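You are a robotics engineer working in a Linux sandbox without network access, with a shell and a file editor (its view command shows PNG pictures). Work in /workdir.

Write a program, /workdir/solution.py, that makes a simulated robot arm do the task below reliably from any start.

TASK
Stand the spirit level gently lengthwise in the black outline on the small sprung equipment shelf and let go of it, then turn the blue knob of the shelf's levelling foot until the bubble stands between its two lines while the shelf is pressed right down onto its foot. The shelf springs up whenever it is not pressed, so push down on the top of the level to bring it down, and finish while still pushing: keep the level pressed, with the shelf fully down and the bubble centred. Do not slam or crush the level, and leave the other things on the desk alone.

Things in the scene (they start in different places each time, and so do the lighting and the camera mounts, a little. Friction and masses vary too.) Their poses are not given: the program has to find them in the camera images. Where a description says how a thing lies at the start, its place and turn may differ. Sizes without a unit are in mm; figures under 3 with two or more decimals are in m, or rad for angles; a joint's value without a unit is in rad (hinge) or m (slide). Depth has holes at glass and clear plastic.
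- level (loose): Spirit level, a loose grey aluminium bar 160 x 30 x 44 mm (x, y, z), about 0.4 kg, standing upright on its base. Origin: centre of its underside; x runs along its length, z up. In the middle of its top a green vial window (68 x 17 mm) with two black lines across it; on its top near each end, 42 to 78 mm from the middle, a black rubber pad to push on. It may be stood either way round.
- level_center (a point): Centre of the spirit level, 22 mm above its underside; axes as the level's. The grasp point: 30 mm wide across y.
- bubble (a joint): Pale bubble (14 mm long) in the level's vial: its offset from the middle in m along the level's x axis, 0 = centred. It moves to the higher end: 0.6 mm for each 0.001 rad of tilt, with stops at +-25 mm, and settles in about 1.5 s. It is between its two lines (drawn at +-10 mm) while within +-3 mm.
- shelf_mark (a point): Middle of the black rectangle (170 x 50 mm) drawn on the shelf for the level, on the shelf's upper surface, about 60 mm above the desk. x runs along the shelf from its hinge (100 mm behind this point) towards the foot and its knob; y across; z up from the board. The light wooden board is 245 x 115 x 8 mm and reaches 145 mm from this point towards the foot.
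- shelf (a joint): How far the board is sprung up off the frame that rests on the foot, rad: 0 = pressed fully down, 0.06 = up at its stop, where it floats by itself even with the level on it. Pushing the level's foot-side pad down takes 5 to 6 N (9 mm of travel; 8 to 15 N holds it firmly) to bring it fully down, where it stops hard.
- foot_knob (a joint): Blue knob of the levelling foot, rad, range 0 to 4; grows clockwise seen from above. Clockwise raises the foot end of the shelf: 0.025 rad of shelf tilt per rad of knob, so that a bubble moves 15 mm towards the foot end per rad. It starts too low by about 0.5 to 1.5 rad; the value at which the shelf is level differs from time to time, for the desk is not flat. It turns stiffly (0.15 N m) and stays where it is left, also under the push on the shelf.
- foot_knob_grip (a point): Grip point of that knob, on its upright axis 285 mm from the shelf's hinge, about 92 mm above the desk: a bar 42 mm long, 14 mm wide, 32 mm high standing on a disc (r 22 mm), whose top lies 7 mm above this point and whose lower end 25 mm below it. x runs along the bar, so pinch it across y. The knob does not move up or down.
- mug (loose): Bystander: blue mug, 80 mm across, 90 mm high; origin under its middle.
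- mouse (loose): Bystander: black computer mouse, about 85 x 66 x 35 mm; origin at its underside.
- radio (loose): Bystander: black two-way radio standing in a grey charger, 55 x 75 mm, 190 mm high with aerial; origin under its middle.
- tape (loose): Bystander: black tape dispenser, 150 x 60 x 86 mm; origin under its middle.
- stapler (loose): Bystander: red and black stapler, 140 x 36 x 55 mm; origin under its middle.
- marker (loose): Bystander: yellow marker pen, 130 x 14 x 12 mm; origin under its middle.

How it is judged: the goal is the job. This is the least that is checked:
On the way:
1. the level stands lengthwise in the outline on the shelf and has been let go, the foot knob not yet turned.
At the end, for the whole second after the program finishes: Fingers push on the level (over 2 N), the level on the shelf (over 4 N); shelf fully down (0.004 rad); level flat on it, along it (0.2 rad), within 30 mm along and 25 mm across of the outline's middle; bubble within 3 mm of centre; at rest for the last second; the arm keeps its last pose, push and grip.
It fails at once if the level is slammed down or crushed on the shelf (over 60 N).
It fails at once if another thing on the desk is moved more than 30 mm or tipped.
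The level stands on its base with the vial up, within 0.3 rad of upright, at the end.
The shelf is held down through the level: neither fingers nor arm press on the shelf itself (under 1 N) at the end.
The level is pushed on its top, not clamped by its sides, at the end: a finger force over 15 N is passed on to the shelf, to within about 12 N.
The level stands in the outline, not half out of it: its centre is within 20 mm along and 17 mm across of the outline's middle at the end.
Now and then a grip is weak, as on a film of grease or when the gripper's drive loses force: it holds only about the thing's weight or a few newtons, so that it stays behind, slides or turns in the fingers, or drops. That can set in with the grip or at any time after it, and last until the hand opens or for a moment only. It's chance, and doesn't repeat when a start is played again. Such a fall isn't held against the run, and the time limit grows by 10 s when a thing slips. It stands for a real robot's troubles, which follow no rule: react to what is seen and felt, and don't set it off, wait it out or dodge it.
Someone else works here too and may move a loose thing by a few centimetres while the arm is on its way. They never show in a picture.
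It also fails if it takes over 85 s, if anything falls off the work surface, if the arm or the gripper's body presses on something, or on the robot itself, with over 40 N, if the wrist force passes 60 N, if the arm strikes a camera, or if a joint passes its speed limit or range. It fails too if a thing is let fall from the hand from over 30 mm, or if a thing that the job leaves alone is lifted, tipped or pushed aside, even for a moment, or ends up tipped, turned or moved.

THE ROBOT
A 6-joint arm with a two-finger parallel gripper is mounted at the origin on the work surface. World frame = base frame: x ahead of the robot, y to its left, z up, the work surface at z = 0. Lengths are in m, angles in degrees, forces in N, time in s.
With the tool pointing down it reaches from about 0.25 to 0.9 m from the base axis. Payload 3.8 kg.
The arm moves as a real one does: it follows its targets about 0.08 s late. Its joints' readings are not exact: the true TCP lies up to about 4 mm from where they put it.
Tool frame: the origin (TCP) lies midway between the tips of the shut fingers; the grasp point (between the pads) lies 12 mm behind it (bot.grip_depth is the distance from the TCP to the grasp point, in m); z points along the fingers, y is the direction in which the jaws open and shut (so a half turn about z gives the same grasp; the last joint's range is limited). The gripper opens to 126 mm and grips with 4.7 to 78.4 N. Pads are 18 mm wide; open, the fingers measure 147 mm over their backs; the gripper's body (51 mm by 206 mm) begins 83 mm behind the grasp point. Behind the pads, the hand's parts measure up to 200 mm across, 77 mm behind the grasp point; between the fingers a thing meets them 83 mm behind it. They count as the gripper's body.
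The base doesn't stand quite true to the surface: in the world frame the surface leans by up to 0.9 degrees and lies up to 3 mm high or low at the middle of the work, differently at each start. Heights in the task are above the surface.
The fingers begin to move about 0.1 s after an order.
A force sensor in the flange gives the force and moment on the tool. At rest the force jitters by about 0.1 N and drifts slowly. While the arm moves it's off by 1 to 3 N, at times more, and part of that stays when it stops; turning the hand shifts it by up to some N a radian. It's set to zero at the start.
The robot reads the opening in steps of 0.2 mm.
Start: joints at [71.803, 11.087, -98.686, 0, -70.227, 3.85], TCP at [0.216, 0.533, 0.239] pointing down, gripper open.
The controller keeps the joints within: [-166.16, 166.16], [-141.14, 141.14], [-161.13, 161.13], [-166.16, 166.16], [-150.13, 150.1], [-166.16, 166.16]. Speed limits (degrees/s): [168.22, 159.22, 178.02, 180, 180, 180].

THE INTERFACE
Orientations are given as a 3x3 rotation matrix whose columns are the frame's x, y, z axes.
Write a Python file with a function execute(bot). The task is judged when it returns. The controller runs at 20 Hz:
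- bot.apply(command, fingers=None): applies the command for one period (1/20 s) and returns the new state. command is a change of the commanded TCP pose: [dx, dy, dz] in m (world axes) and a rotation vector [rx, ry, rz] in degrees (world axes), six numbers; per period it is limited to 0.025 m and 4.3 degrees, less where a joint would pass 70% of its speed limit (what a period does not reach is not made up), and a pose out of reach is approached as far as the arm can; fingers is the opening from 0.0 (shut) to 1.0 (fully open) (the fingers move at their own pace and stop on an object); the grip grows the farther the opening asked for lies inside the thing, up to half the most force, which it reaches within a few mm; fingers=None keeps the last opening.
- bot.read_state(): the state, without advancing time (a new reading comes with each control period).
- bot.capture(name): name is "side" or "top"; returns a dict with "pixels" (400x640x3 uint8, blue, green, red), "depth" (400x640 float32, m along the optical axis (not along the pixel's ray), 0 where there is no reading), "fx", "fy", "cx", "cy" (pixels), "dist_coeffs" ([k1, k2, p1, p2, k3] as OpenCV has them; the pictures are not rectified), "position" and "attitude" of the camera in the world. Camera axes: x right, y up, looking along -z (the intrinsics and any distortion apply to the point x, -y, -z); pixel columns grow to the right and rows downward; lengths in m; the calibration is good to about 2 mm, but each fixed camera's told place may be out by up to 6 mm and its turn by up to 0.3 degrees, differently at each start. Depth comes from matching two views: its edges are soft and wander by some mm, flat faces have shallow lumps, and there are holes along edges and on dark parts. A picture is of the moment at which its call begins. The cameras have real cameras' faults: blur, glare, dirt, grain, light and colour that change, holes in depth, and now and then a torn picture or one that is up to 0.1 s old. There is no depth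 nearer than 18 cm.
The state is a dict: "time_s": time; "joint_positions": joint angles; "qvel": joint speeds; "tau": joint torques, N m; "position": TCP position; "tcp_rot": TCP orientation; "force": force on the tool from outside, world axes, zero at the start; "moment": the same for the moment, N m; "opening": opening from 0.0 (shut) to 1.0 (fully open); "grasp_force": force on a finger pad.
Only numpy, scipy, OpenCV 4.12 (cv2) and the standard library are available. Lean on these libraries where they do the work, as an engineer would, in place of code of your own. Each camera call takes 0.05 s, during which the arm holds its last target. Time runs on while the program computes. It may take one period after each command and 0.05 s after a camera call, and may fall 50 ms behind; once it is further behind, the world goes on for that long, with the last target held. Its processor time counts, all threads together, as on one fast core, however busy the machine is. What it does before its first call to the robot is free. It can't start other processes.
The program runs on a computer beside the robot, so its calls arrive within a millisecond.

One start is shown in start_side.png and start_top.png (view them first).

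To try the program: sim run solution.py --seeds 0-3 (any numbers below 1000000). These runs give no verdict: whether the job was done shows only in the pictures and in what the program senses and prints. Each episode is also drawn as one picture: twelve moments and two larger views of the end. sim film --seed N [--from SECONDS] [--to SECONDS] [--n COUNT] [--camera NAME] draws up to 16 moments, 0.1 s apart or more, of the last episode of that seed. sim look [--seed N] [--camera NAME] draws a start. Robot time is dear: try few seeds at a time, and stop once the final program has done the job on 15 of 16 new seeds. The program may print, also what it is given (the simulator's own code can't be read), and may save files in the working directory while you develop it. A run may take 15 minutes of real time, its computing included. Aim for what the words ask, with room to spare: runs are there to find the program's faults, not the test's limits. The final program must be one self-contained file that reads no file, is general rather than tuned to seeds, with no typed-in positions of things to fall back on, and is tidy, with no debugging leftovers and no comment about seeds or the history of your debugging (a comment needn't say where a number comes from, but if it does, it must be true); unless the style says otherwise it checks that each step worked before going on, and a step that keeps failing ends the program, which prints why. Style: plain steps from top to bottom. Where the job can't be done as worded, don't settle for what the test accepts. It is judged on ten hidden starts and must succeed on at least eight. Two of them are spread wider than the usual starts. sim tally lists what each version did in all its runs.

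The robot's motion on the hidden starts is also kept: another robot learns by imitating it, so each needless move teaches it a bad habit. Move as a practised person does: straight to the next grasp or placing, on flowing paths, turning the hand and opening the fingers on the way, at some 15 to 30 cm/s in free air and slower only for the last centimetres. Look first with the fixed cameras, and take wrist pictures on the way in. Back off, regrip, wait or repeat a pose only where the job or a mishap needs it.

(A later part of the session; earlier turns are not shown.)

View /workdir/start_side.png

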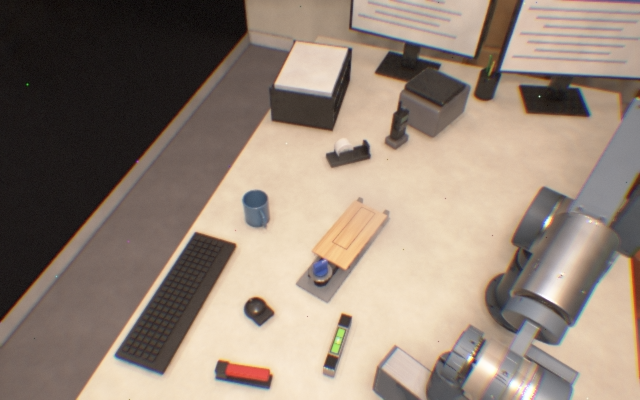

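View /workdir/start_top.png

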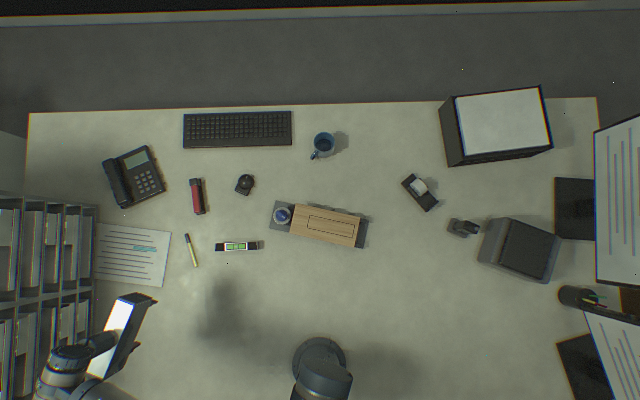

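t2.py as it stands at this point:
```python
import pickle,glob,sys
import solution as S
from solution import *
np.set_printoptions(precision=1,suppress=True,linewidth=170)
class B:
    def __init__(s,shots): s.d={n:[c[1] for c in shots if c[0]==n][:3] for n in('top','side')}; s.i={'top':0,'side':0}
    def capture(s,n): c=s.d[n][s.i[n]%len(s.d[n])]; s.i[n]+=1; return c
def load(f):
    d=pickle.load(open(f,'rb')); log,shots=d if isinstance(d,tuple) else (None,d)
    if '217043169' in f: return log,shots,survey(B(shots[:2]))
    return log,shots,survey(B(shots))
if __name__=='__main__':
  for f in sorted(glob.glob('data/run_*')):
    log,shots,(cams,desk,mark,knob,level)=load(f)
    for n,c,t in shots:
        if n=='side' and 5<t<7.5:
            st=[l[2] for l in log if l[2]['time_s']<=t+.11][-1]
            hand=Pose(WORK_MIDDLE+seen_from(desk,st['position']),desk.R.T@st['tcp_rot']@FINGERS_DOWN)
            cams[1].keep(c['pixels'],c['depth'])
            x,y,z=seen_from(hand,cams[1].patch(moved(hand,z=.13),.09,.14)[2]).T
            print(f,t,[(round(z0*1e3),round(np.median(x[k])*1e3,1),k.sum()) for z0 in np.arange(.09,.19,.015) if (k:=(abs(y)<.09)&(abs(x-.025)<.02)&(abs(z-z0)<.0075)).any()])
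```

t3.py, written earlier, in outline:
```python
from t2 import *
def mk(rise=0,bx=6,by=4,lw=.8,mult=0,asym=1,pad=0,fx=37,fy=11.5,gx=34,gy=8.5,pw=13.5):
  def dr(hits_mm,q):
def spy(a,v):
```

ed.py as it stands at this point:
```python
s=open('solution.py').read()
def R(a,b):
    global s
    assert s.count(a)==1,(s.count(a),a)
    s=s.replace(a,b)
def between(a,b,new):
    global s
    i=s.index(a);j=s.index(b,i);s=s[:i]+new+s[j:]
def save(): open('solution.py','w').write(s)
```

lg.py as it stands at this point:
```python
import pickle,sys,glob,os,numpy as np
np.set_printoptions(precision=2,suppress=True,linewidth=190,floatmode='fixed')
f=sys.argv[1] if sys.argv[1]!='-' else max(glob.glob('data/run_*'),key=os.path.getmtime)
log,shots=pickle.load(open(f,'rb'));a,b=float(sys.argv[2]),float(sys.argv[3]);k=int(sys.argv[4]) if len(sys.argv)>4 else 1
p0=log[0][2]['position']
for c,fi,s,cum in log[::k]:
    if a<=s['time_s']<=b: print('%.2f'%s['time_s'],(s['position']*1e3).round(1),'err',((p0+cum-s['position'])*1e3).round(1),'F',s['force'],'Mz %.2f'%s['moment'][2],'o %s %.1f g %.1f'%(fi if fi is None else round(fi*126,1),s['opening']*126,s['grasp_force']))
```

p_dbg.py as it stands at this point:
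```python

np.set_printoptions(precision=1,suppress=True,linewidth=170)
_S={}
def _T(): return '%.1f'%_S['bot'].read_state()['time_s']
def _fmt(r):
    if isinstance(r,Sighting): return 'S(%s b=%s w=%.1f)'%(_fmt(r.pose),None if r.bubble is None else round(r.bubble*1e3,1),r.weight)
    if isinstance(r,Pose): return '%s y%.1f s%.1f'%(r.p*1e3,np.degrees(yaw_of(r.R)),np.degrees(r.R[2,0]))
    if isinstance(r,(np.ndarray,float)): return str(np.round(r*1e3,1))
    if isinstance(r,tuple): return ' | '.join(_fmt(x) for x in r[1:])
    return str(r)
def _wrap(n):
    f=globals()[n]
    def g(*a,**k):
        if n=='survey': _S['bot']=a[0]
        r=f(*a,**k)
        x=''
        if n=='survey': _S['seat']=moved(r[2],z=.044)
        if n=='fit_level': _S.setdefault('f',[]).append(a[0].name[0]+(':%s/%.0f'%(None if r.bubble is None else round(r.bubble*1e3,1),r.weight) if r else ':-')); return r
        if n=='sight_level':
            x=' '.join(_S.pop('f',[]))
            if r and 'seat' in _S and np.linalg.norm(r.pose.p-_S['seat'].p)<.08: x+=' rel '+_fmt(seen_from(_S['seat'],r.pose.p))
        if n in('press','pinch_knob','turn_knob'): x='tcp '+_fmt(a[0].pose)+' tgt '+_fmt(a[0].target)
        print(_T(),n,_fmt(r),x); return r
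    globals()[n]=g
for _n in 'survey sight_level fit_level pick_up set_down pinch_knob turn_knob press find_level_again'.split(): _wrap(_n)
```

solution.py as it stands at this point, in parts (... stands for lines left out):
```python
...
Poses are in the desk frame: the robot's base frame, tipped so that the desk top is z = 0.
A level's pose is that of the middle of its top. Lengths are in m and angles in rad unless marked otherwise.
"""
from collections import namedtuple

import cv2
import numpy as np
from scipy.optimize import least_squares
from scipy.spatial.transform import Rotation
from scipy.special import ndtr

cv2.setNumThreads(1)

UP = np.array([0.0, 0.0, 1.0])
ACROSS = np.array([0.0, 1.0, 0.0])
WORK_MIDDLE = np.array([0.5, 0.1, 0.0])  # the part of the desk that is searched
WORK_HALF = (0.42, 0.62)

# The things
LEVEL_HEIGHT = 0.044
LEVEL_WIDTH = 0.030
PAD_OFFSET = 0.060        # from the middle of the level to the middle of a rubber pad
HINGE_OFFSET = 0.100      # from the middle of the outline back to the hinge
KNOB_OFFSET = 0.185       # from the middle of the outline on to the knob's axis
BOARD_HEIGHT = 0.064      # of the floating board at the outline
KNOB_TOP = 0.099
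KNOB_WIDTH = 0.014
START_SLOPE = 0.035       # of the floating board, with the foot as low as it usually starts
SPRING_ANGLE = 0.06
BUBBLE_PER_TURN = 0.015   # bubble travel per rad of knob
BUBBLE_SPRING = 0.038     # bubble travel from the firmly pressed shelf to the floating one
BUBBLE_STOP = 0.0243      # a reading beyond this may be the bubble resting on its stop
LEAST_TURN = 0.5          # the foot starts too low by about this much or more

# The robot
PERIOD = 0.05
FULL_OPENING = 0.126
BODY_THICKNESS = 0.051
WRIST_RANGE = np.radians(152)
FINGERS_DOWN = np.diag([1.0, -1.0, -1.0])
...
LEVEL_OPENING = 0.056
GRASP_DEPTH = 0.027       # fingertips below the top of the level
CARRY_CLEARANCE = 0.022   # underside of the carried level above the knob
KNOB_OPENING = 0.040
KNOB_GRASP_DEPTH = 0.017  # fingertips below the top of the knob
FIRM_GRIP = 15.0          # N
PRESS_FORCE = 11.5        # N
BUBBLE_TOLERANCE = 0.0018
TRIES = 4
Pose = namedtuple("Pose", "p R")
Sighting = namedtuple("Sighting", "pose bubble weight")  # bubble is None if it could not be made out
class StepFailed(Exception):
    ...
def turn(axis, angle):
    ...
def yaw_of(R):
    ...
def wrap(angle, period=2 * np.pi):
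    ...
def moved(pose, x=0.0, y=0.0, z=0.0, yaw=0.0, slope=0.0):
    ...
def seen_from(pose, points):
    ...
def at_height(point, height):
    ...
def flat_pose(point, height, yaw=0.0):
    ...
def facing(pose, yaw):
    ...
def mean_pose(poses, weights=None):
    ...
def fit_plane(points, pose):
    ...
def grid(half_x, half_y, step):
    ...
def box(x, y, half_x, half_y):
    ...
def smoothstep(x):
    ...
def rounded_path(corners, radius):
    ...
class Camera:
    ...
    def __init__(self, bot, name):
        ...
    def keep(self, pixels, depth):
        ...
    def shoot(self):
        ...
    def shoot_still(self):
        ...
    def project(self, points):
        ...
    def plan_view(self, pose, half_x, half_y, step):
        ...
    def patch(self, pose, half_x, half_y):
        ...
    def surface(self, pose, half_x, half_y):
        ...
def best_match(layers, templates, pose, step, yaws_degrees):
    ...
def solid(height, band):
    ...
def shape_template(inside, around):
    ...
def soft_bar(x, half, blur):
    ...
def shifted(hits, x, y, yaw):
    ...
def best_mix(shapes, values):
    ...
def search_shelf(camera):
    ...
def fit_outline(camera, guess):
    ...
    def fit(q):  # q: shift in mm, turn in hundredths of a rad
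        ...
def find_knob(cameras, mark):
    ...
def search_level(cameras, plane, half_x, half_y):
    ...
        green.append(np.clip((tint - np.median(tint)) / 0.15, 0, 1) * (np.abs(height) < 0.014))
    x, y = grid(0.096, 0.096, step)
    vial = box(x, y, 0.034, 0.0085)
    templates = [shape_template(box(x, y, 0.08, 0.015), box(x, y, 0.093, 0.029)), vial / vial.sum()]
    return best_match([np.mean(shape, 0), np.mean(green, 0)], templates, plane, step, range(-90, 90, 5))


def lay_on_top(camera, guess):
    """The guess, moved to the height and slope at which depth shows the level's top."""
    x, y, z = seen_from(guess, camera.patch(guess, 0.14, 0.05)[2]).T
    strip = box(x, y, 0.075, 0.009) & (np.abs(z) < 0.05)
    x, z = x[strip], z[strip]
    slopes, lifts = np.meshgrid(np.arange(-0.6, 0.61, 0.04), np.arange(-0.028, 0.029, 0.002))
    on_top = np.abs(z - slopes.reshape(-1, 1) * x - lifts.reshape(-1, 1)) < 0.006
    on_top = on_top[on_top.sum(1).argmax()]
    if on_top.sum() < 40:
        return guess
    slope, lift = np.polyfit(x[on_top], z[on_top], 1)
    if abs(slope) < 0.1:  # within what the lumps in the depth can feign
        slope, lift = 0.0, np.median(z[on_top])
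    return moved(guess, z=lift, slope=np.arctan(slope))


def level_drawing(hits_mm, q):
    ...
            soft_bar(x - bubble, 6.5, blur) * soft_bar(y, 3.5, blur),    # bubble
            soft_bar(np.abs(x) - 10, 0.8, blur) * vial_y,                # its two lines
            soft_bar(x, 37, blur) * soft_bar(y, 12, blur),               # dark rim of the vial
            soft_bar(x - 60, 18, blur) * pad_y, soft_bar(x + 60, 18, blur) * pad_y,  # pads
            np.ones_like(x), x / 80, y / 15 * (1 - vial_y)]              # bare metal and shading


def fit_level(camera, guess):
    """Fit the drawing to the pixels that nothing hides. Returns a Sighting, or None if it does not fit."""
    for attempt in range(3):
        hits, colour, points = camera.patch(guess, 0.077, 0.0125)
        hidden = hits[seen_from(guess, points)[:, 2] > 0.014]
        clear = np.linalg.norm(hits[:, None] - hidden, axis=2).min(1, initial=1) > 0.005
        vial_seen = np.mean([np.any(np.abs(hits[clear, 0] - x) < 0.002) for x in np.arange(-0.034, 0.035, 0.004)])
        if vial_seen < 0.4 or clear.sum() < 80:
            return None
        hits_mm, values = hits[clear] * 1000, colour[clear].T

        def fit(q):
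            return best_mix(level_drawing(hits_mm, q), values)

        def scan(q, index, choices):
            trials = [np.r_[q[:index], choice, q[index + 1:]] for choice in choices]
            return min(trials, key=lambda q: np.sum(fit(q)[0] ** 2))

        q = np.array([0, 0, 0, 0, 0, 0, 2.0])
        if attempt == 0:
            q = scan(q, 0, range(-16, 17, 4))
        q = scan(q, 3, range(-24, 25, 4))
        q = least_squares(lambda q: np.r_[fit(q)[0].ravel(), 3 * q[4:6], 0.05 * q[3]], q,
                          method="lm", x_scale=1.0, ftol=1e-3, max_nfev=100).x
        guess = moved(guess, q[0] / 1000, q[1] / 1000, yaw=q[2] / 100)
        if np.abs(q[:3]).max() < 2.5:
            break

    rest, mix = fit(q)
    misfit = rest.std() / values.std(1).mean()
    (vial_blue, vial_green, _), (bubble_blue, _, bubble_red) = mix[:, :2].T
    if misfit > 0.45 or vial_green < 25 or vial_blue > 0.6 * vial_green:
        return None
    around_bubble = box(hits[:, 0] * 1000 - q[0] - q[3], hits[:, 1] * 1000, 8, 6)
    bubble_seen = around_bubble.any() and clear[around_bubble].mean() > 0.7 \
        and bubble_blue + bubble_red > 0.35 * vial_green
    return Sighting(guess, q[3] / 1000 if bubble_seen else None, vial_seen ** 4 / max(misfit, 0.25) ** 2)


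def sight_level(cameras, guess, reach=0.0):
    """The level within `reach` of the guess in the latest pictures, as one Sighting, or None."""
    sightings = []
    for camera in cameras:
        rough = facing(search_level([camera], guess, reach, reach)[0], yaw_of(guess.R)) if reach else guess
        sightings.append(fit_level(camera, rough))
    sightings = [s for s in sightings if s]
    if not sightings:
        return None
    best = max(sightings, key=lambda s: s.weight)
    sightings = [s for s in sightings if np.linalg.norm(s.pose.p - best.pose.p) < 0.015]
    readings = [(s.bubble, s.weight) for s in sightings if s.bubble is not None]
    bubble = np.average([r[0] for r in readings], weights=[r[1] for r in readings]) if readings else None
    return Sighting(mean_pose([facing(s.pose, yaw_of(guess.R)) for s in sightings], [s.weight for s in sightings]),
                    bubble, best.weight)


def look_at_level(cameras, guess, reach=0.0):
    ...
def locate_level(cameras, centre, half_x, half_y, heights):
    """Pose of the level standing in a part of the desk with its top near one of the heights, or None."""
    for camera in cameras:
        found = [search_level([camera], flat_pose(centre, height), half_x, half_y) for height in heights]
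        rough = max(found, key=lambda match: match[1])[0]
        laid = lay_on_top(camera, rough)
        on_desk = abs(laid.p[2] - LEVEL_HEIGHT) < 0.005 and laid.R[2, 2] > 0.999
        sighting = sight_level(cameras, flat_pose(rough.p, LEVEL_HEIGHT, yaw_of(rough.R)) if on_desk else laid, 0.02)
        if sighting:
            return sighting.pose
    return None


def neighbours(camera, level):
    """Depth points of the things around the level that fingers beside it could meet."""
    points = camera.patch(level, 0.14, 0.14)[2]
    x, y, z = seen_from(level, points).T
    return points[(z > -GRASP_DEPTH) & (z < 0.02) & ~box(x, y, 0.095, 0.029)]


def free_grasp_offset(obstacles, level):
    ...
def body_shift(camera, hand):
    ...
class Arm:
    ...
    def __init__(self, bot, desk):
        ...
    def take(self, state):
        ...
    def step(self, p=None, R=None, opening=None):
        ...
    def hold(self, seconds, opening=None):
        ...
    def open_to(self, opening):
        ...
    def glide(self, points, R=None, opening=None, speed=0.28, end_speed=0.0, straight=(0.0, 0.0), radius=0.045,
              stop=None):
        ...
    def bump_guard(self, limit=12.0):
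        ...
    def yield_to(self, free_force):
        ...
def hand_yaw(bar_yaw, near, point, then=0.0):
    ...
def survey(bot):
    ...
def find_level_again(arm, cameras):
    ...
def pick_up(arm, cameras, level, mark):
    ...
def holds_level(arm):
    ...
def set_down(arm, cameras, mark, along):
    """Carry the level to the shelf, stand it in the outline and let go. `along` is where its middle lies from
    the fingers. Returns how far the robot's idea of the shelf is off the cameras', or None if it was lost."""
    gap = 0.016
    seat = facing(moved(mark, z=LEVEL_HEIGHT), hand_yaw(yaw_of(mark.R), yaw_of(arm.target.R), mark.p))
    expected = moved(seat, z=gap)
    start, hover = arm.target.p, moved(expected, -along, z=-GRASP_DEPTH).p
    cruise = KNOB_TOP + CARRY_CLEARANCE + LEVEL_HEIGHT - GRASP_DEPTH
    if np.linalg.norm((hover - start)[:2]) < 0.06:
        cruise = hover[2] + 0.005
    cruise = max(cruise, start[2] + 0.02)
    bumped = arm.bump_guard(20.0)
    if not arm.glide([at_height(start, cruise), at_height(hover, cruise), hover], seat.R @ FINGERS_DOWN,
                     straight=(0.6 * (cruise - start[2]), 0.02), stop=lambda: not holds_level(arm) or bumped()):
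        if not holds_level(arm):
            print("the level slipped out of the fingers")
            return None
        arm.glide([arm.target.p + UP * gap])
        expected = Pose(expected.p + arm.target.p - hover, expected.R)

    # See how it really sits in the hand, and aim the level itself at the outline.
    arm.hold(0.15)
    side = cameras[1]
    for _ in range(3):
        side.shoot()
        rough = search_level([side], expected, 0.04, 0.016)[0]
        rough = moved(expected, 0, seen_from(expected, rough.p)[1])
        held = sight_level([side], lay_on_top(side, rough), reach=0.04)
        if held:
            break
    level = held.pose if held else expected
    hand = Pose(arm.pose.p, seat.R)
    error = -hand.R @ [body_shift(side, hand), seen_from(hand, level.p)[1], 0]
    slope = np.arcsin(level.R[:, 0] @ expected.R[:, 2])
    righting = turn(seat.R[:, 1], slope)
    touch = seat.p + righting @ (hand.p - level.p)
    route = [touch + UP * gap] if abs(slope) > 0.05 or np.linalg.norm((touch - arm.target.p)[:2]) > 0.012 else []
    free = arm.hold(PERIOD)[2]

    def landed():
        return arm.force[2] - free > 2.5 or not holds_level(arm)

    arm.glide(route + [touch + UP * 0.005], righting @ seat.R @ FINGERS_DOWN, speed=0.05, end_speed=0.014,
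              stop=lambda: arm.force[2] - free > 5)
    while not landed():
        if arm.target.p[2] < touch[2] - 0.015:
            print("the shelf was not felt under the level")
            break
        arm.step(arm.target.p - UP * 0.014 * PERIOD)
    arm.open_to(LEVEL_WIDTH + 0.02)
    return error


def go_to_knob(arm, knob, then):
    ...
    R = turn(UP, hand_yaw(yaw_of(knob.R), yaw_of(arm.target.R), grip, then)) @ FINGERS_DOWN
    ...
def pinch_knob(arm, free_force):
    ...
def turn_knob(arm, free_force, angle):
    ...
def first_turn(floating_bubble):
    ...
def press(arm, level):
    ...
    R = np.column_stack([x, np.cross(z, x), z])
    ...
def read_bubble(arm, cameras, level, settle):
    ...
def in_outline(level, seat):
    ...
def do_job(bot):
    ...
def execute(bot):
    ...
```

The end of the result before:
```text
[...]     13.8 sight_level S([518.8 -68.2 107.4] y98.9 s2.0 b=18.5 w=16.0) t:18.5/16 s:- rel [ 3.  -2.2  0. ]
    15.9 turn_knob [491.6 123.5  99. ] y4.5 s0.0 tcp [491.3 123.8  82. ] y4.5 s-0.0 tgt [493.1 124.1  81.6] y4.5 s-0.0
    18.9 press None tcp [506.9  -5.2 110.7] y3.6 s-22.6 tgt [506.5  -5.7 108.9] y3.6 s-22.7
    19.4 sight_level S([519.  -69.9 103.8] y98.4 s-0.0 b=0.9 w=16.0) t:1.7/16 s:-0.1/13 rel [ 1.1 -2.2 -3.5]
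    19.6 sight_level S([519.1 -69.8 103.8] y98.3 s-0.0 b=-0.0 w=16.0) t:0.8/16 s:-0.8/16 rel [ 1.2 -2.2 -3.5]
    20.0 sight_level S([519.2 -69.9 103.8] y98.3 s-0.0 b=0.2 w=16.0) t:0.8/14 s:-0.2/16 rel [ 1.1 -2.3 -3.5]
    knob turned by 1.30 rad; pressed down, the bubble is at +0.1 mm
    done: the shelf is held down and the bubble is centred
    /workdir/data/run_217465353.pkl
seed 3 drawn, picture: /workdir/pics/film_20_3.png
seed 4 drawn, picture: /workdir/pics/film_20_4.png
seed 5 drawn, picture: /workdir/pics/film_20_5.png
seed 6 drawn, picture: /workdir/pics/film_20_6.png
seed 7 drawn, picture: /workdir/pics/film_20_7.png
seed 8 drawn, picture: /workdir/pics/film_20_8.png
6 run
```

```bash
cd /workdir; python3 lg.py data/run_217465353.pkl 3.3 4.6
cat > t4.py <<'E'
from t2 import *
rows=[]
for f in sys.argv[1:]:
    log,shots,(cams,desk,mark,knob,level)=load('data/run_%s.pkl'%f)
    row=[]
    held=[s for s in shots[6:] if s[0]=='side' and s[2]>6 and np.linalg.norm([l[2] for l in log if l[2]['time_s']<=s[2]+.01][-1]['position'][:2]-mark.p[:2])<.03]
    for (n,c,t),z in ((held[0],.061),(shots[-2],.0405),(shots[-1],.0405)):
        cam=cams[n=='side'];cam.keep(c['pixels'],c['depth']);g=moved(mark,z=z);s=sight_level([cam],g,.02) if z<.05 else None
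        if s:g=s.pose
        im,h=cam.plan_view(g,.09 if not s else .06,.024,.0002 if s else .0003);im=np.clip(im*1.3,0,255).astype('u1')
        if s:
            for x in(-34,-10,10,34): cv2.line(im,(300+5*x,0),(300+5*x,60),(0,0,255))
            x=int(300+5000*(s.bubble or 0));cv2.line(im,(x,170),(x,240),(255,0,0))
        else:
            H=cv2.applyColorMap(np.clip(np.nan_to_num(h,nan=-1)/.06*255+128,0,255).astype('u1'),2);im=np.vstack([im,H[40:120]])
        row.append(im)
    rows.append(np.hstack(row))
cv2.imwrite('pics/z.png',np.vstack(rows))
E
python3 t4.py 217441194 217444349 217444619 217444372 217455305 217465353
```

View /workdir/pics/z.png

```text
3.33 [570.30 407.00  38.90] err [ -2.40  -2.50 -10.60] F [-1.12  3.22  0.04] Mz -0.05 o None 56.1 g 0.0
3.38 [570.00 406.80  32.50] err [ -2.20  -2.30 -10.10] F [-1.50  2.65  0.17] Mz -0.05 o None 56.1 g 0.0
3.43 [569.30 406.20  26.10] err [-1.50 -1.70 -8.00] F [-2.92  3.36  0.32] Mz -0.05 o None 56.1 g 0.0
3.48 [568.40 405.60  20.50] err [-0.60 -1.10 -4.90] F [-2.00  2.72 -0.36] Mz -0.04 o None 56.1 g 0.0
3.53 [567.40 405.20  16.40] err [ 0.40 -0.70 -1.70] F [-2.22  3.40 -1.44] Mz -0.05 o None 56.1 g 0.0
3.58 [567.00 404.90  14.30] err [ 0.80 -0.40  0.30] F [-2.39  2.13 -0.72] Mz -0.04 o 20.0 56.1 g 0.0
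3.63 [567.10 405.00  14.10] err [ 0.70 -0.50  0.50] F [-2.16  2.76  0.24] Mz -0.05 o 20.0 56.1 g 0.0
3.68 [567.20 405.00  14.10] err [ 0.60 -0.60  0.60] F [-1.70  3.00 -0.41] Mz -0.05 o 20.0 51.2 g 0.0
3.73 [567.20 405.10  14.10] err [ 0.50 -0.60  0.50] F [-1.10  2.93  0.03] Mz -0.05 o 20.0 42.2 g 0.0
3.78 [567.20 405.10  14.10] err [ 0.60 -0.70  0.50] F [-1.78  2.82  0.54] Mz -0.03 o 20.0 31.6 g 0.9
3.83 [567.20 405.10  14.10] err [ 0.60 -0.70  0.50] F [-1.66  3.27  0.81] Mz -0.05 o 20.0 29.8 g 39.2
3.88 [567.20 405.10  14.10] err [ 0.60 -0.60  2.10] F [-1.44  2.49  0.55] Mz -0.05 o None 29.8 g 39.2
3.93 [567.20 405.10  14.10] err [ 0.60 -0.60  4.00] F [-1.30  2.84  0.40] Mz -0.05 o None 29.8 g 39.2
3.98 [567.20 405.10  14.40] err [ 0.60 -0.60  8.10] F [-2.29  2.35 -3.16] Mz -0.05 o None 29.8 g 19.2
4.03 [567.30 405.20  16.50] err [ 0.60 -0.70 11.90] F [-1.44  3.95 -2.30] Mz -0.05 o None 30.0 g 13.4
4.08 [566.00 404.20  21.00] err [ 1.90  0.30 15.20] F [-1.58  3.54 -2.69] Mz -0.05 o None 30.0 g 12.9
4.13 [564.70 403.10  27.80] err [ 3.20  1.40 17.90] F [-1.85  2.83 -3.32] Mz -0.07 o None 30.0 g 12.8
4.18 [564.10 402.60  37.00] err [ 4.00  2.00 19.80] F [-1.71  2.34 -2.84] Mz -0.06 o None 29.8 g 12.8
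4.23 [564.40 402.90  48.70] err [ 3.70  1.70 21.10] F [-3.25  2.65 -1.61] Mz -0.05 o None 25.6 g 0.0
4.28 [565.10 403.50  62.00] err [ 3.10  1.10 21.70] F [-1.11  3.38 -1.82] Mz -0.06 o None 21.9 g 0.0
4.33 [566.30 404.40  76.00] err [2.00 0.20 7.70] F [-2.20  2.77  0.31] Mz -0.05 o 56.0 20.8 g 0.0
4.38 [568.90 406.50  86.00] err [-0.60 -1.90 -2.40] F [-1.93  4.61  2.51] Mz -0.05 o 56.0 20.3 g 0.0
4.43 [570.30 407.70  89.70] err [-2.10 -3.00 -6.10] F [-0.97  2.78  1.84] Mz -0.05 o 56.0 25.1 g 0.0
4.48 [569.90 407.40  89.50] err [-1.70 -2.70 -5.90] F [-2.64  1.58 -1.88] Mz -0.04 o 56.0 34.1 g 0.0
4.53 [569.90 407.30  89.70] err [-1.60 -2.60 -6.00] F [-1.91  2.92 -0.08] Mz -0.05 o 56.0 44.5 g 0.0
4.58 [569.80 407.20  89.60] err [-1.50 -2.60 -6.00] F [-1.88  3.09  0.53] Mz -0.05 o 56.0 51.9 g 0.0
```

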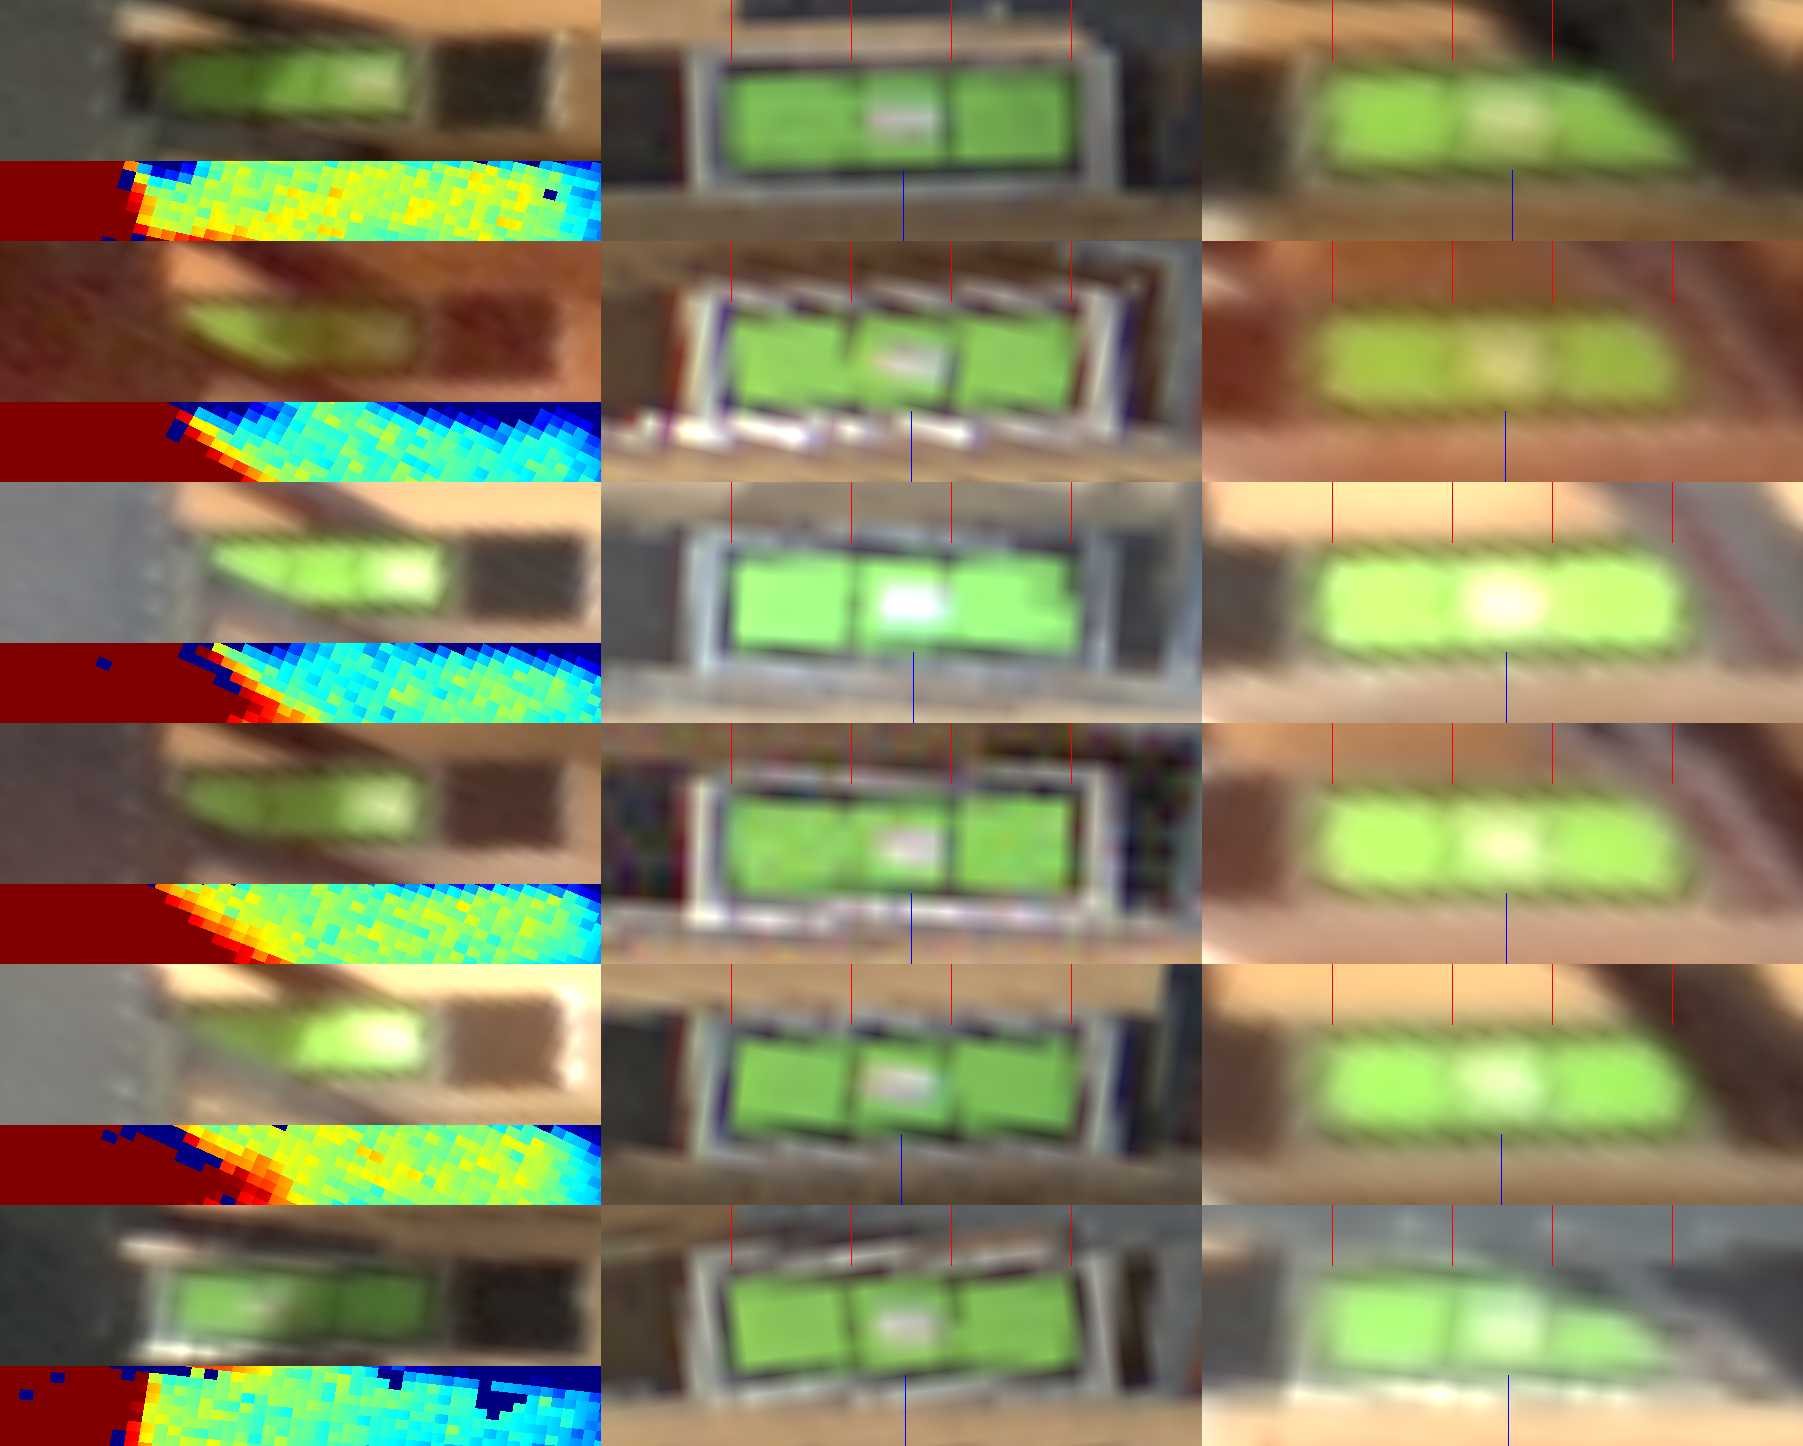

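```bash
cd /workdir; cat > t5.py <<'E'
from t2 import *
for f in sorted(glob.glob('data/run_*')):
    log,shots,(cams,desk,mark,knob,level)=load(f)
    held=[s for s in shots[4:] if s[0]=='side' and s[2]>6 and np.linalg.norm([l[2] for l in log if l[2]['time_s']<=s[2]+.01][-1]['position'][:2]-mark.p[:2])<.03]
    for n,c,t in held:
        cam=cams[1];cam.keep(c['pixels'],c['depth']);g=moved(mark,z=.06)
        g=lay_on_top(cam,g)
        s=sight_level([cam],g,.02)
        x,y,z=seen_from(g,cam.patch(moved(g,.05),.09,.05)[2]).T
        top=(abs(z)<.007)&(abs(x-.045)<.025)&(abs(y)<.035)
        ac=np.mean(np.percentile(y[top],[10,90]))
        e=(abs(y-ac)<.01)&(abs(z+.022)<.012)&(abs(x-.08)<.045)
        print(f[-10:-4],t,'z',round(seen_from(mark,g.p)[2]*1e3,1),'sl',round(g.R[2,0],2),'depth',np.array([np.median(x[e])-.08,ac])*1e3,e.sum(),top.sum(),'colour',s and (seen_from(g,s.pose.p)[:2]*1e3,round(s.weight)))
E
python3 t5.py
cat > t6.py <<'E'
from t3 import *
ls=S.least_squares
def ev2(ftol=1e-3,**k):
    S.least_squares=lambda *a,**kw: ls(*a,**{**kw,'ftol':ftol})
    S.level_drawing=mk(bx=6.5,by=3.5,pw=14.5,fy=12,**k);R={}
    for tag,c,col,dep,p in D:
        if tag=='desk':continue
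        c.colour,c.depth=col,dep;e=seen_from(p,c.pose.p);G['sl']=e[:2]/e[2]
        for dx in(-.002,.002):
            s=fit_level(c,moved(p,dx))
            if s and s.bubble is not None: R.setdefault((tag[:4],s.bubble>.012),{}).setdefault(c.name,[]).append(s.bubble*1e3)
    print(k,ftol)
    for key,v in R.items():
        if len(v)==2: print('  ',key,*['%s %.1f+-%.1f'%(n,np.mean(b[-4:]),np.std(b[-4:])) for n,b in v.items()])
ev2(rise=1.3);ev2(1e-5,rise=1.3)
E
python3 t6.py
```

```text
043169 6.1667 z 61.1 sl -0.07 depth [1.1 2.9] 31 145 colour (array([1.5, 2.6]), 8)
285619 6.475 z 64.6 sl 0.03 depth [-5.4 -1.3] 41 103 colour (array([0.8, 1.3]), 9)
286234 6.375 z 59.4 sl 0.03 depth [2.4 5.7] 34 91 colour (array([2.5, 4.3]), 16)
291585 6.8333 z 63.9 sl 0.03 depth [2.9 0.1] 45 79 colour (array([ 9.1, -1.9]), 16)
441194 6.4833 z 64.4 sl 0.03 depth [-3.   1.2] 41 116 colour (array([0.7, 1.4]), 10)
444349 6.5083 z 56.7 sl 0.03 depth [-3.   8.7] 27 118 colour None
444349 6.625 z 59.3 sl 0.03 depth [-4.5  7.9] 37 101 colour None
444349 6.8167 z 57.7 sl 0.03 depth [-3.3  8.2] 44 112 colour (array([30.3,  1.1]), 7)
444372 6.4667 z 62.3 sl 0.03 depth [-3.5  3.8] 60 109 colour (array([2.5, 1.9]), 10)
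444619 6.3083 z 57.4 sl 0.03 depth [2.2 3.6] 28 108 colour (array([4.8, 1.7]), 8)
455305 6.7333 z 65.1 sl 0.03 depth [0.6 0.5] 45 101 colour None
465353 9.2333 z 59.1 sl -0.08 depth [-3.   3.6] 28 95 colour None
465353 9.4 z 59.2 sl -0.07 depth [-1.6  6.1] 33 104 colour (array([-4.4,  6.9]), 13)
465353 9.55 z 60.2 sl -0.09 depth [-2.3  6.5] 33 88 colour (array([-4.1,  6.7]), 10)
-26.0 -28.0 -17.0 -30.0 -33.0 -18.0 -35.0 -20.0 -27.0 -14.0 
{'rise': 1.3} 0.001
   ('3169', np.True_) top 25.6+-0.2 side 24.9+-1.1
   ('3169', np.False_) top 3.6+-0.1 side 4.2+-0.1
   ('5619', np.False_) top 0.4+-0.1 side 2.3+-0.1
   ('6234', np.False_) top -0.8+-0.0 side 0.6+-0.2
   ('1585', np.False_) top 1.4+-0.1 side 1.6+-0.0
   ('1194', np.False_) top 1.2+-0.5 side 3.4+-0.1
   ('4349', np.True_) top 23.9+-0.1 side 23.8+-0.5
   ('4349', np.False_) top 2.3+-0.1 side 1.9+-0.3
   ('4372', np.True_) top 19.4+-0.1 side 18.4+-0.3
   ('4372', np.False_) top 2.0+-0.2 side 1.7+-0.0
   ('4619', np.True_) side 22.7+-0.5 top 22.8+-0.0
   ('4619', np.False_) top 2.7+-0.2 side 2.0+-0.1
   ('5305', np.True_) top 23.3+-0.1 side 23.6+-0.9
   ('5305', np.False_) top 0.2+-0.1 side 1.1+-0.2
   ('5353', np.False_) top 1.1+-0.1 side 2.2+-0.5
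{'rise': 1.3} 1e-05
   ('3169', np.True_) top 25.6+-0.2 side 24.9+-1.1
   ('3169', np.False_) top 3.6+-0.1 side 4.2+-0.1
   ('5619', np.False_) top 0.4+-0.1 side 2.3+-0.1
   ('6234', np.False_) top -0.8+-0.0 side 0.6+-0.2
   ('1585', np.False_) top 1.4+-0.1 side 1.6+-0.0
   ('1194', np.False_) top 1.2+-0.5 side 3.4+-0.1
   ('4349', np.True_) top 23.9+-0.1 side 23.8+-0.5
   ('4349', np.False_) top 2.3+-0.1 side 1.9+-0.3
   ('4372', np.True_) top 19.4+-0.1 side 18.4+-0.3
   ('4372', np.False_) top 2.0+-0.1 side 1.7+-0.0
   ('4619', np.True_) side 22.6+-0.5 top 22.8+-0.0
   ('4619', np.False_) top 2.7+-0.2 side 2.0+-0.1
   ('5305', np.True_) top 23.3+-0.1 side 23.5+-0.9
   ('5305', np.False_) top 0.2+-0.1 side 1.1+-0.2
   ('5353', np.False_) top 1.1+-0.1 side 2.2+-0.5
```

```bash
cd /workdir; cat > t6.py <<'E'
from t3 import *
import inspect
D2=[]
for tag,c,col,dep,p in D:
    if tag!='desk':
        c.colour,c.depth=col,dep;s=fit_level(c,p)
        if not s or s.bubble is None: continue
        if s.bubble<.008: p=flat_pose(p.p,p.p[2]-.0015,yaw_of(p.R));tag='P'+tag[:4]
        else: tag='F'+tag[:4]
    D2.append((tag,c,col,dep,p))
src=inspect.getsource(fit_level)
def ev2(half=.077,**k):
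    exec(src.replace('0.077',str(half)).replace('def fit_level','def fl'),S.__dict__)
    S.level_drawing=mk(**{**dict(bx=6.5,by=3.5,pw=14.5,fy=12),**k});R={};M={'top':[],'side':[]}
    for i,(tag,c,col,dep,p) in enumerate(D2):
        c.colour,c.depth=col,dep;e=seen_from(p,c.pose.p);G['sl']=e[:2]/e[2]
        s=S.fl(c,p);M[c.name].append(G['m'])
        if s and s.bubble is not None: R.setdefault(tag if tag!='desk' else 'd%d'%(i//2),{}).setdefault(c.name,[]).append(s.bubble*1e3)
    o=''
    for ch in 'PFd':
        a=np.array([[np.mean(v[n][-2:]) for n in('top','side')] for t,v in R.items() if t[0]==ch and len(v)==2])
        d=a[:,1]-a[:,0];o+=' | %s top %.2f+-%.2f s-t %.2f+-%.2f'%(ch,a[:,0].mean(),a[:,0].std(),d.mean(),d.std())
    print(half,k,o,np.mean(M['top']).round(4),np.mean(M['side']).round(4))
for k in [{},dict(rise=1.3),dict(rise=2),dict(rise=1.3,pad=1),dict(rise=1.3,pad=-1),dict(half=.046,rise=1.3),dict(half=.04,rise=1.3),dict(half=.04,rise=1.3,gx=33.5),dict(half=.04,rise=1.3,gx=34.5),dict(half=.04,rise=1.3,mult=1)]: ev2(**k)
E
python3 t6.py
```

```text
-26.0 -28.0 -17.0 -30.0 -33.0 -18.0 -35.0 -20.0 -27.0 -14.0 
0.077 {}  | P top 1.13+-1.29 s-t -1.34+-0.63 | F top 22.83+-2.05 s-t -1.18+-0.43 | d top -0.16+-0.30 s-t -0.29+-0.50 0.2461 0.2106
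0.077 {'rise': 1.3}  | P top 1.24+-1.27 s-t -0.33+-0.69 | F top 22.95+-2.04 s-t -0.24+-0.39 | d top -0.40+-0.32 s-t 0.34+-0.47 0.2468 0.2108
0.077 {'rise': 2}  | P top 1.30+-1.25 s-t 0.19+-0.72 | F top 23.01+-2.03 s-t 0.29+-0.40 | d top -0.53+-0.35 s-t 0.67+-0.52 0.2473 0.2112
0.077 {'rise': 1.3, 'pad': 1}  | P top 1.20+-1.27 s-t -0.86+-0.63 | F top 22.89+-2.05 s-t -0.79+-0.33 | d top -0.27+-0.31 s-t -0.11+-0.48 0.2463 0.2211
0.077 {'rise': 1.3, 'pad': -1}  | P top 1.28+-1.26 s-t 0.31+-0.76 | F top 23.01+-2.02 s-t 0.35+-0.56 | d top -0.54+-0.35 s-t 0.79+-0.55 0.2486 0.2056
0.046 {'rise': 1.3}  | P top 1.23+-1.27 s-t 0.24+-0.53 | F top 22.95+-2.02 s-t 0.43+-0.64 | d top -0.55+-0.39 s-t 0.51+-0.58 0.2931 0.2405
0.04 {'rise': 1.3}  | P top 1.09+-1.22 s-t 0.74+-0.69 | F top 22.76+-1.86 s-t 0.66+-0.50 | d top -0.51+-0.50 s-t 0.51+-0.68 0.308 0.2515
0.04 {'rise': 1.3, 'gx': 33.5}  | P top 1.10+-1.25 s-t 1.01+-0.71 | F top 22.77+-1.87 s-t 0.80+-0.58 | d top -0.50+-0.51 s-t 0.48+-0.68 0.3069 0.2577
0.04 {'rise': 1.3, 'gx': 34.5}  | P top 0.81+-1.41 s-t 0.69+-0.68 | F top 22.73+-1.87 s-t 0.58+-0.42 | d top -0.49+-0.51 s-t 0.53+-0.70 0.3275 0.2567
0.04 {'rise': 1.3, 'mult': 1}  | P top 1.15+-1.29 s-t 0.77+-0.72 | F top 22.73+-1.91 s-t 0.66+-0.50 | d top -0.54+-0.55 s-t 0.51+-0.75 0.3081 0.2519
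```

```bash
cd /workdir; cat > e2.py <<'E'
from ed import *
R("BUBBLE_SPRING = 0.038     #","BUBBLE_SPRING = 0.0376    #")
between("def lay_on_top","def fit_level",'''def unhidden(hits, height, above, margin):
    """Which of a patch's pixels are clear of everything that stands over its plane."""
    hidden = hits[height > above]
    return cKDTree(hidden).query(hits)[0] > margin if len(hidden) else np.ones(len(hits), bool)


def lay_on_top(camera, guess):
    """The guess, moved to the height and slope at which depth shows the level's top."""
    hits, _, points = camera.patch(guess, 0.11, 0.035)
    x, y, z = seen_from(guess, points).T
    strip = box(x, y, 0.072, 0.009) & (np.abs(z) < 0.05) & unhidden(hits, z, 0.05, 0.012)
    x, z = x[strip], z[strip]
    slopes, lifts = np.meshgrid(np.arange(-0.6, 0.61, 0.04), np.arange(-0.028, 0.029, 0.002))
    on_top = np.abs(z - slopes.reshape(-1, 1) * x - lifts.reshape(-1, 1)) < 0.006
    on_top = on_top[on_top.sum(1).argmax()]
    if on_top.sum() < 40:
        return guess
    slope, lift = np.polyfit(x[on_top], z[on_top], 1)
    if abs(slope) < 0.12:  # within what the lumps in the depth can feign
        slope, lift = 0.0, np.median(z[on_top])
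    return moved(guess, z=lift, slope=np.arctan(slope))


def level_drawing(hits_mm, slant, q):
    """The parts of the level's top, blurred, at each pixel and for each of blue, green and red. Sizes in mm."""
    shift_x, shift_y, turn_centirad, bubble, fringe_x, fringe_y, blur = q
    fringe = np.array([[-1.0], [0.0], [1.0]])  # the lens shifts blue and red opposite ways
    x, y = shifted(hits_mm, shift_x + fringe * fringe_x, shift_y + fringe * fringe_y, turn_centirad / 100)
    blur = np.hypot(blur, 1.0)
    parallax_x, parallax_y = 1.5 * slant  # the bubble stands a little proud of the vial
    vial_y, pad_y = soft_bar(y, 8.5, blur), soft_bar(y, 14.5, blur)
    vial = soft_bar(x, 34, blur) * vial_y
    spot = soft_bar(x + parallax_x - bubble, 6.5, blur) * soft_bar(y + parallax_y, 3.5, blur)
    lines = soft_bar(np.abs(x) - 10, 0.8, blur) * vial_y
    rim = soft_bar(x, 37, blur) * soft_bar(y, 12, blur)
    pads = [soft_bar(x - middle, 18, blur) * pad_y for middle in (-60, 60)]
    shading = [np.ones_like(x), x / 80, y / 15 * (1 - vial_y), vial * (x - x.mean()) / 34]
    return [vial, spot, lines, rim, *pads, *shading]


''')
R("from scipy.spatial.transform","from scipy.spatial import cKDTree\nfrom scipy.spatial.transform")
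R('''def fit_level(camera, guess):
    """Fit the drawing to the pixels that nothing hides. Returns a Sighting, or None if it does not fit."""
''','''def fit_level(camera, guess, play_mm):
    """Fit the drawing to the pixels that nothing hides, starting within `play_mm` lengthwise of the guess.
    Returns a Sighting, or None if it does not fit."""
    eye = seen_from(guess, camera.pose.p)
''')
R('''        hidden = hits[seen_from(guess, points)[:, 2] > 0.014]
        clear = np.linalg.norm(hits[:, None] - hidden, axis=2).min(1, initial=1) > 0.005
''','''        clear = unhidden(hits, seen_from(guess, points)[:, 2], 0.014, 0.005)
''')
R("level_drawing(hits_mm, q), values","level_drawing(hits_mm, eye[:2] / eye[2], q), values")
R("range(-16, 17, 4)","range(-play_mm, play_mm + 1, 4)")
R("fit_level(camera, rough))","fit_level(camera, rough, 16 if reach else 4))")
R("abs(laid.p[2] - LEVEL_HEIGHT) < 0.005 and laid.R[2, 2] > 0.999","abs(laid.p[2] - LEVEL_HEIGHT) < 0.006")
R("def neighbours(",'''def level_in_hand(camera, expected):
    """Pose of the held level. Depth places it by its top and its near end, whatever shadows the hand casts;
    the drawing refines that where it agrees."""
    def local_points(pose):
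        return seen_from(pose, camera.patch(pose, 0.15, 0.05)[2]).T

    end = np.sign(seen_from(expected, camera.pose.p)[0]) * (LEVEL_LENGTH / 2)
    pose = lay_on_top(camera, expected)
    x, y, z = local_points(pose)
    on_top = box(x - 0.55 * end, y, 0.022, 0.032) & (np.abs(z) < 0.007)
    if on_top.sum() > 30:
        pose = moved(pose, y=np.percentile(y[on_top], [10, 90]).mean())
    x, y, z = local_points(pose)
    on_end = box(x - end, y, 0.045, 0.01) & (np.abs(z + LEVEL_HEIGHT / 2) < 0.012)
    if on_end.sum() > 15:
        pose = moved(pose, np.median(x[on_end]) - 0.97 * end)  # soft depth edges shorten it a little
    sighting = fit_level(camera, pose, 4)
    return sighting.pose if sighting and box(*seen_from(pose, sighting.pose.p)[:2], 0.006, 0.009) else pose


def neighbours(''')
R("LEVEL_HEIGHT = 0.044\n","LEVEL_LENGTH = 0.160\nLEVEL_HEIGHT = 0.044\n")
between("    for _ in range(3):\n        side.shoot()","    hand = Pose(",'''    side.shoot()
    level = level_in_hand(side, expected)
''')
save()
E
python3 e2.py; sed -i 's/survey sight_level/survey level_in_hand sight_level/' p_dbg.py
cat > t5.py <<'E'
from t2 import *
for f in sorted(glob.glob('data/run_*')):
    log,shots,(cams,desk,mark,knob,level)=load(f)
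    held=[s for s in shots[4:] if s[0]=='side' and s[2]>6 and np.linalg.norm([l[2] for l in log if l[2]['time_s']<=s[2]+.01][-1]['position'][:2]-mark.p[:2])<.03]
    for n,c,t in held:
        cam=cams[1];cam.keep(c['pixels'],c['depth']);g=moved(mark,z=.06)
        p=level_in_hand(cam,g);print(f[-10:-4],seen_from(g,p.p)*1e3,round(p.R[2,0],2),round(np.degrees(yaw_of(p.R)-yaw_of(g.R)),1))
    o=[]
    for n,c,t in shots[-2:]:
        cam=cams[n=='side'];cam.keep(c['pixels'],c['depth']);s=sight_level([cam],flat_pose(mark.p,mark.p[2]+.0405,yaw_of(mark.R)),.02);o.append(s.bubble*1e3)
    print('      final',np.array(o))
E
python3 t5.py
```

```text
043169 [ 2.6  1.8 -2.3] 0.03 -1.0
      final [3.5 2.9]
285619 [0.5 1.2 4.8] 0.03 -0.6
      final [0.1 0.6]
286234 [ 4.8  5.7 -0.6] 0.03 0.0
      final [-0.9 -1.2]
291585 [5.2 0.2 3.5] 0.03 0.0
      final [1.1 0.1]
441194 [-0.6  1.2  4.5] 0.03 0.0
      final [0.6 1.8]
444349 [-0.2  8.6 -3.2] 0.03 0.0
444349 [-2.1  7.9 -0.8] 0.03 0.0
444349 [-1.6  8.8 -2. ] 0.03 0.0
      final [2.1 0.8]
444372 [-1.1  4.1  2.2] 0.03 0.0
      final [2.1 0.9]
444619 [ 4.7  1.8 -2.6] 0.03 1.2
      final [2.5 0.9]
455305 [3.1 0.6 4.9] 0.03 0.0
      final [ 0.2 -0.2]
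465353 [-3.3  3.6 -2.2] 0.03 0.0
465353 [-3.3  6.4 -0.1] -0.09 -0.1
465353 [-1.7  6.5 -1. ] 0.03 -1.2
      final [0.9 0.6]
```

```bash
cd /workdir; cat > t7.py <<'E'
from t2 import *
import inspect
src=inspect.getsource(fit_level).replace("        if vial_seen < 0.4","        print('   seen',round(vial_seen,2),clear.sum(),end='')\n        if vial_seen < 0.4").replace("    if misfit >","    print(' mis %.2f'%misfit,mix[:,0],q,seen_from(g0,guess.p)*1e3)\n    if misfit >").replace("    eye =","    g0=guess\n    eye =")
exec(src,S.__dict__)
for f in sorted(glob.glob('data/run_*')):
    log,shots,(cams,desk,mark,knob,level)=load(f)
    held=[s for s in shots[4:] if s[0]=='side' and s[2]>6 and np.linalg.norm([l[2] for l in log if l[2]['time_s']<=s[2]+.01][-1]['position'][:2]-mark.p[:2])<.03]
    for n,c,t in held:
        cam=cams[1];cam.keep(c['pixels'],c['depth']);g=moved(mark,z=.06)
        print('>>',end='');p=level_in_hand(cam,g);print('>>',f[-10:-4],seen_from(g,p.p)*1e3)
E
python3 t7.py | grep '>>'
```

```text
>>   seen 0.78 205 mis 0.18 [ 56.6 108.4  77.9] [ 1.9 -2.  -1.7 24.   0.   0.2  2.2] [ 1.9 -2.  -0. ]
>> 043169 [ 2.6  1.8 -2.3]
>>   seen 1.0 251   seen 1.0 253 mis 0.27 [ 67.4 116.1  92.5] [ -0.2  -0.    0.3 -12.    0.    0.3   2.3] [3.6 2.7 0. ]
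>> 285619 [0.5 1.2 4.8]
>>   seen 1.0 250   seen 1.0 243 mis 0.22 [ 87.5 133.2 106. ] [ 0.4 -0.1  0.2  1.4 -0.2 -0.   2. ] [-2.5 -1.3 -0. ]
>> 286234 [ 4.8  5.7 -0.6]
>>   seen 1.0 184   seen 1.0 201 mis 0.29 [ 80.8 118.5  98.2] [-0.4  0.   0.5  3.1 -1.1  0.4  2.8] [ 3.2 -2.2  0. ]
>> 291585 [5.2 0.2 3.5]
>>   seen 1.0 248 mis 0.25 [ 72.6 119.7  96.9] [  0.7   0.1  -1.1 -11.3  -0.    0.2   2.3] [0.7 0.1 0. ]
>> 441194 [-0.6  1.2  4.5]
>>   seen 0.89 171   seen 0.78 164   seen 0.94 178 mis 0.45 [65.3 84.5 81.8] [-0.6  0.6 -6.9  1.2 -0.5  0.2  3.5] [-4.  -5.5  0. ]
>> 444349 [-0.2  8.6 -3.2]
>>   seen 0.94 175   seen 0.89 168   seen 1.0 190 mis 0.39 [23.4 32.6 25.6] [-3.1 -1.5  2.9  1.2 -0.4 -0.   2.8] [-0.1 -5.1 -0. ]
>> 444349 [-2.1  7.9 -0.8]
>>   seen 0.94 176   seen 1.0 206   seen 0.94 195 mis 0.51 [53.8 62.9 61.4] [-3.7  1.2 -5.6  1.9 -0.5  0.   3.5] [-2.7 -6.1 -0. ]
>> 444349 [-1.6  8.8 -2. ]
>>   seen 0.89 180   seen 0.94 186   seen 1.0 195 mis 0.22 [125.6 167.9 146. ] [-0.2  0.4 -1.8  2.6 -0.2 -0.   2.9] [ 2.8 -2.6  0. ]
>> 444372 [-1.1  4.1  2.2]
>>   seen 0.89 185 mis 0.15 [ 76.7 128.7  93.8] [ 0.1 -1.8  2.1 25.7  0.  -0.2  1.9] [ 0.1 -1.8  0. ]
>> 444619 [ 4.7  1.8 -2.6]
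>>   seen 1.0 189 mis 0.26 [156.6 218.5 170.8] [ 1.8  0.1 -1.3 -3.3 -0.5 -0.1  2.8] [ 1.8  0.1 -0. ]
>> 455305 [3.1 0.6 4.9]
>>   seen 1.0 260   seen 1.0 246   seen 1.0 251 mis 0.29 [-46.2 -25.1  49.7] [ 1.5  1.7  5.8  2.9  0.7 -0.   8.1] [4.8 3.6 0. ]
>> 465353 [-3.3  3.6 -2.2]
>>   seen 1.0 275   seen 1.0 261   seen 1.0 260 mis 0.26 [ 40.3  94.1 103.4] [  0.7  -0.7  -3.4 -14.5   0.2   0.1   6.1] [-4.6  0.7 -0. ]
>> 465353 [-3.3  6.4 -0.1]
>>   seen 1.0 247 mis 0.26 [26.5 62.5 51.3] [ 1.4  0.3 -2.1  3.9  0.4  0.2  5. ] [ 1.4  0.3 -0. ]
>> 465353 [-1.7  6.5 -1. ]
```

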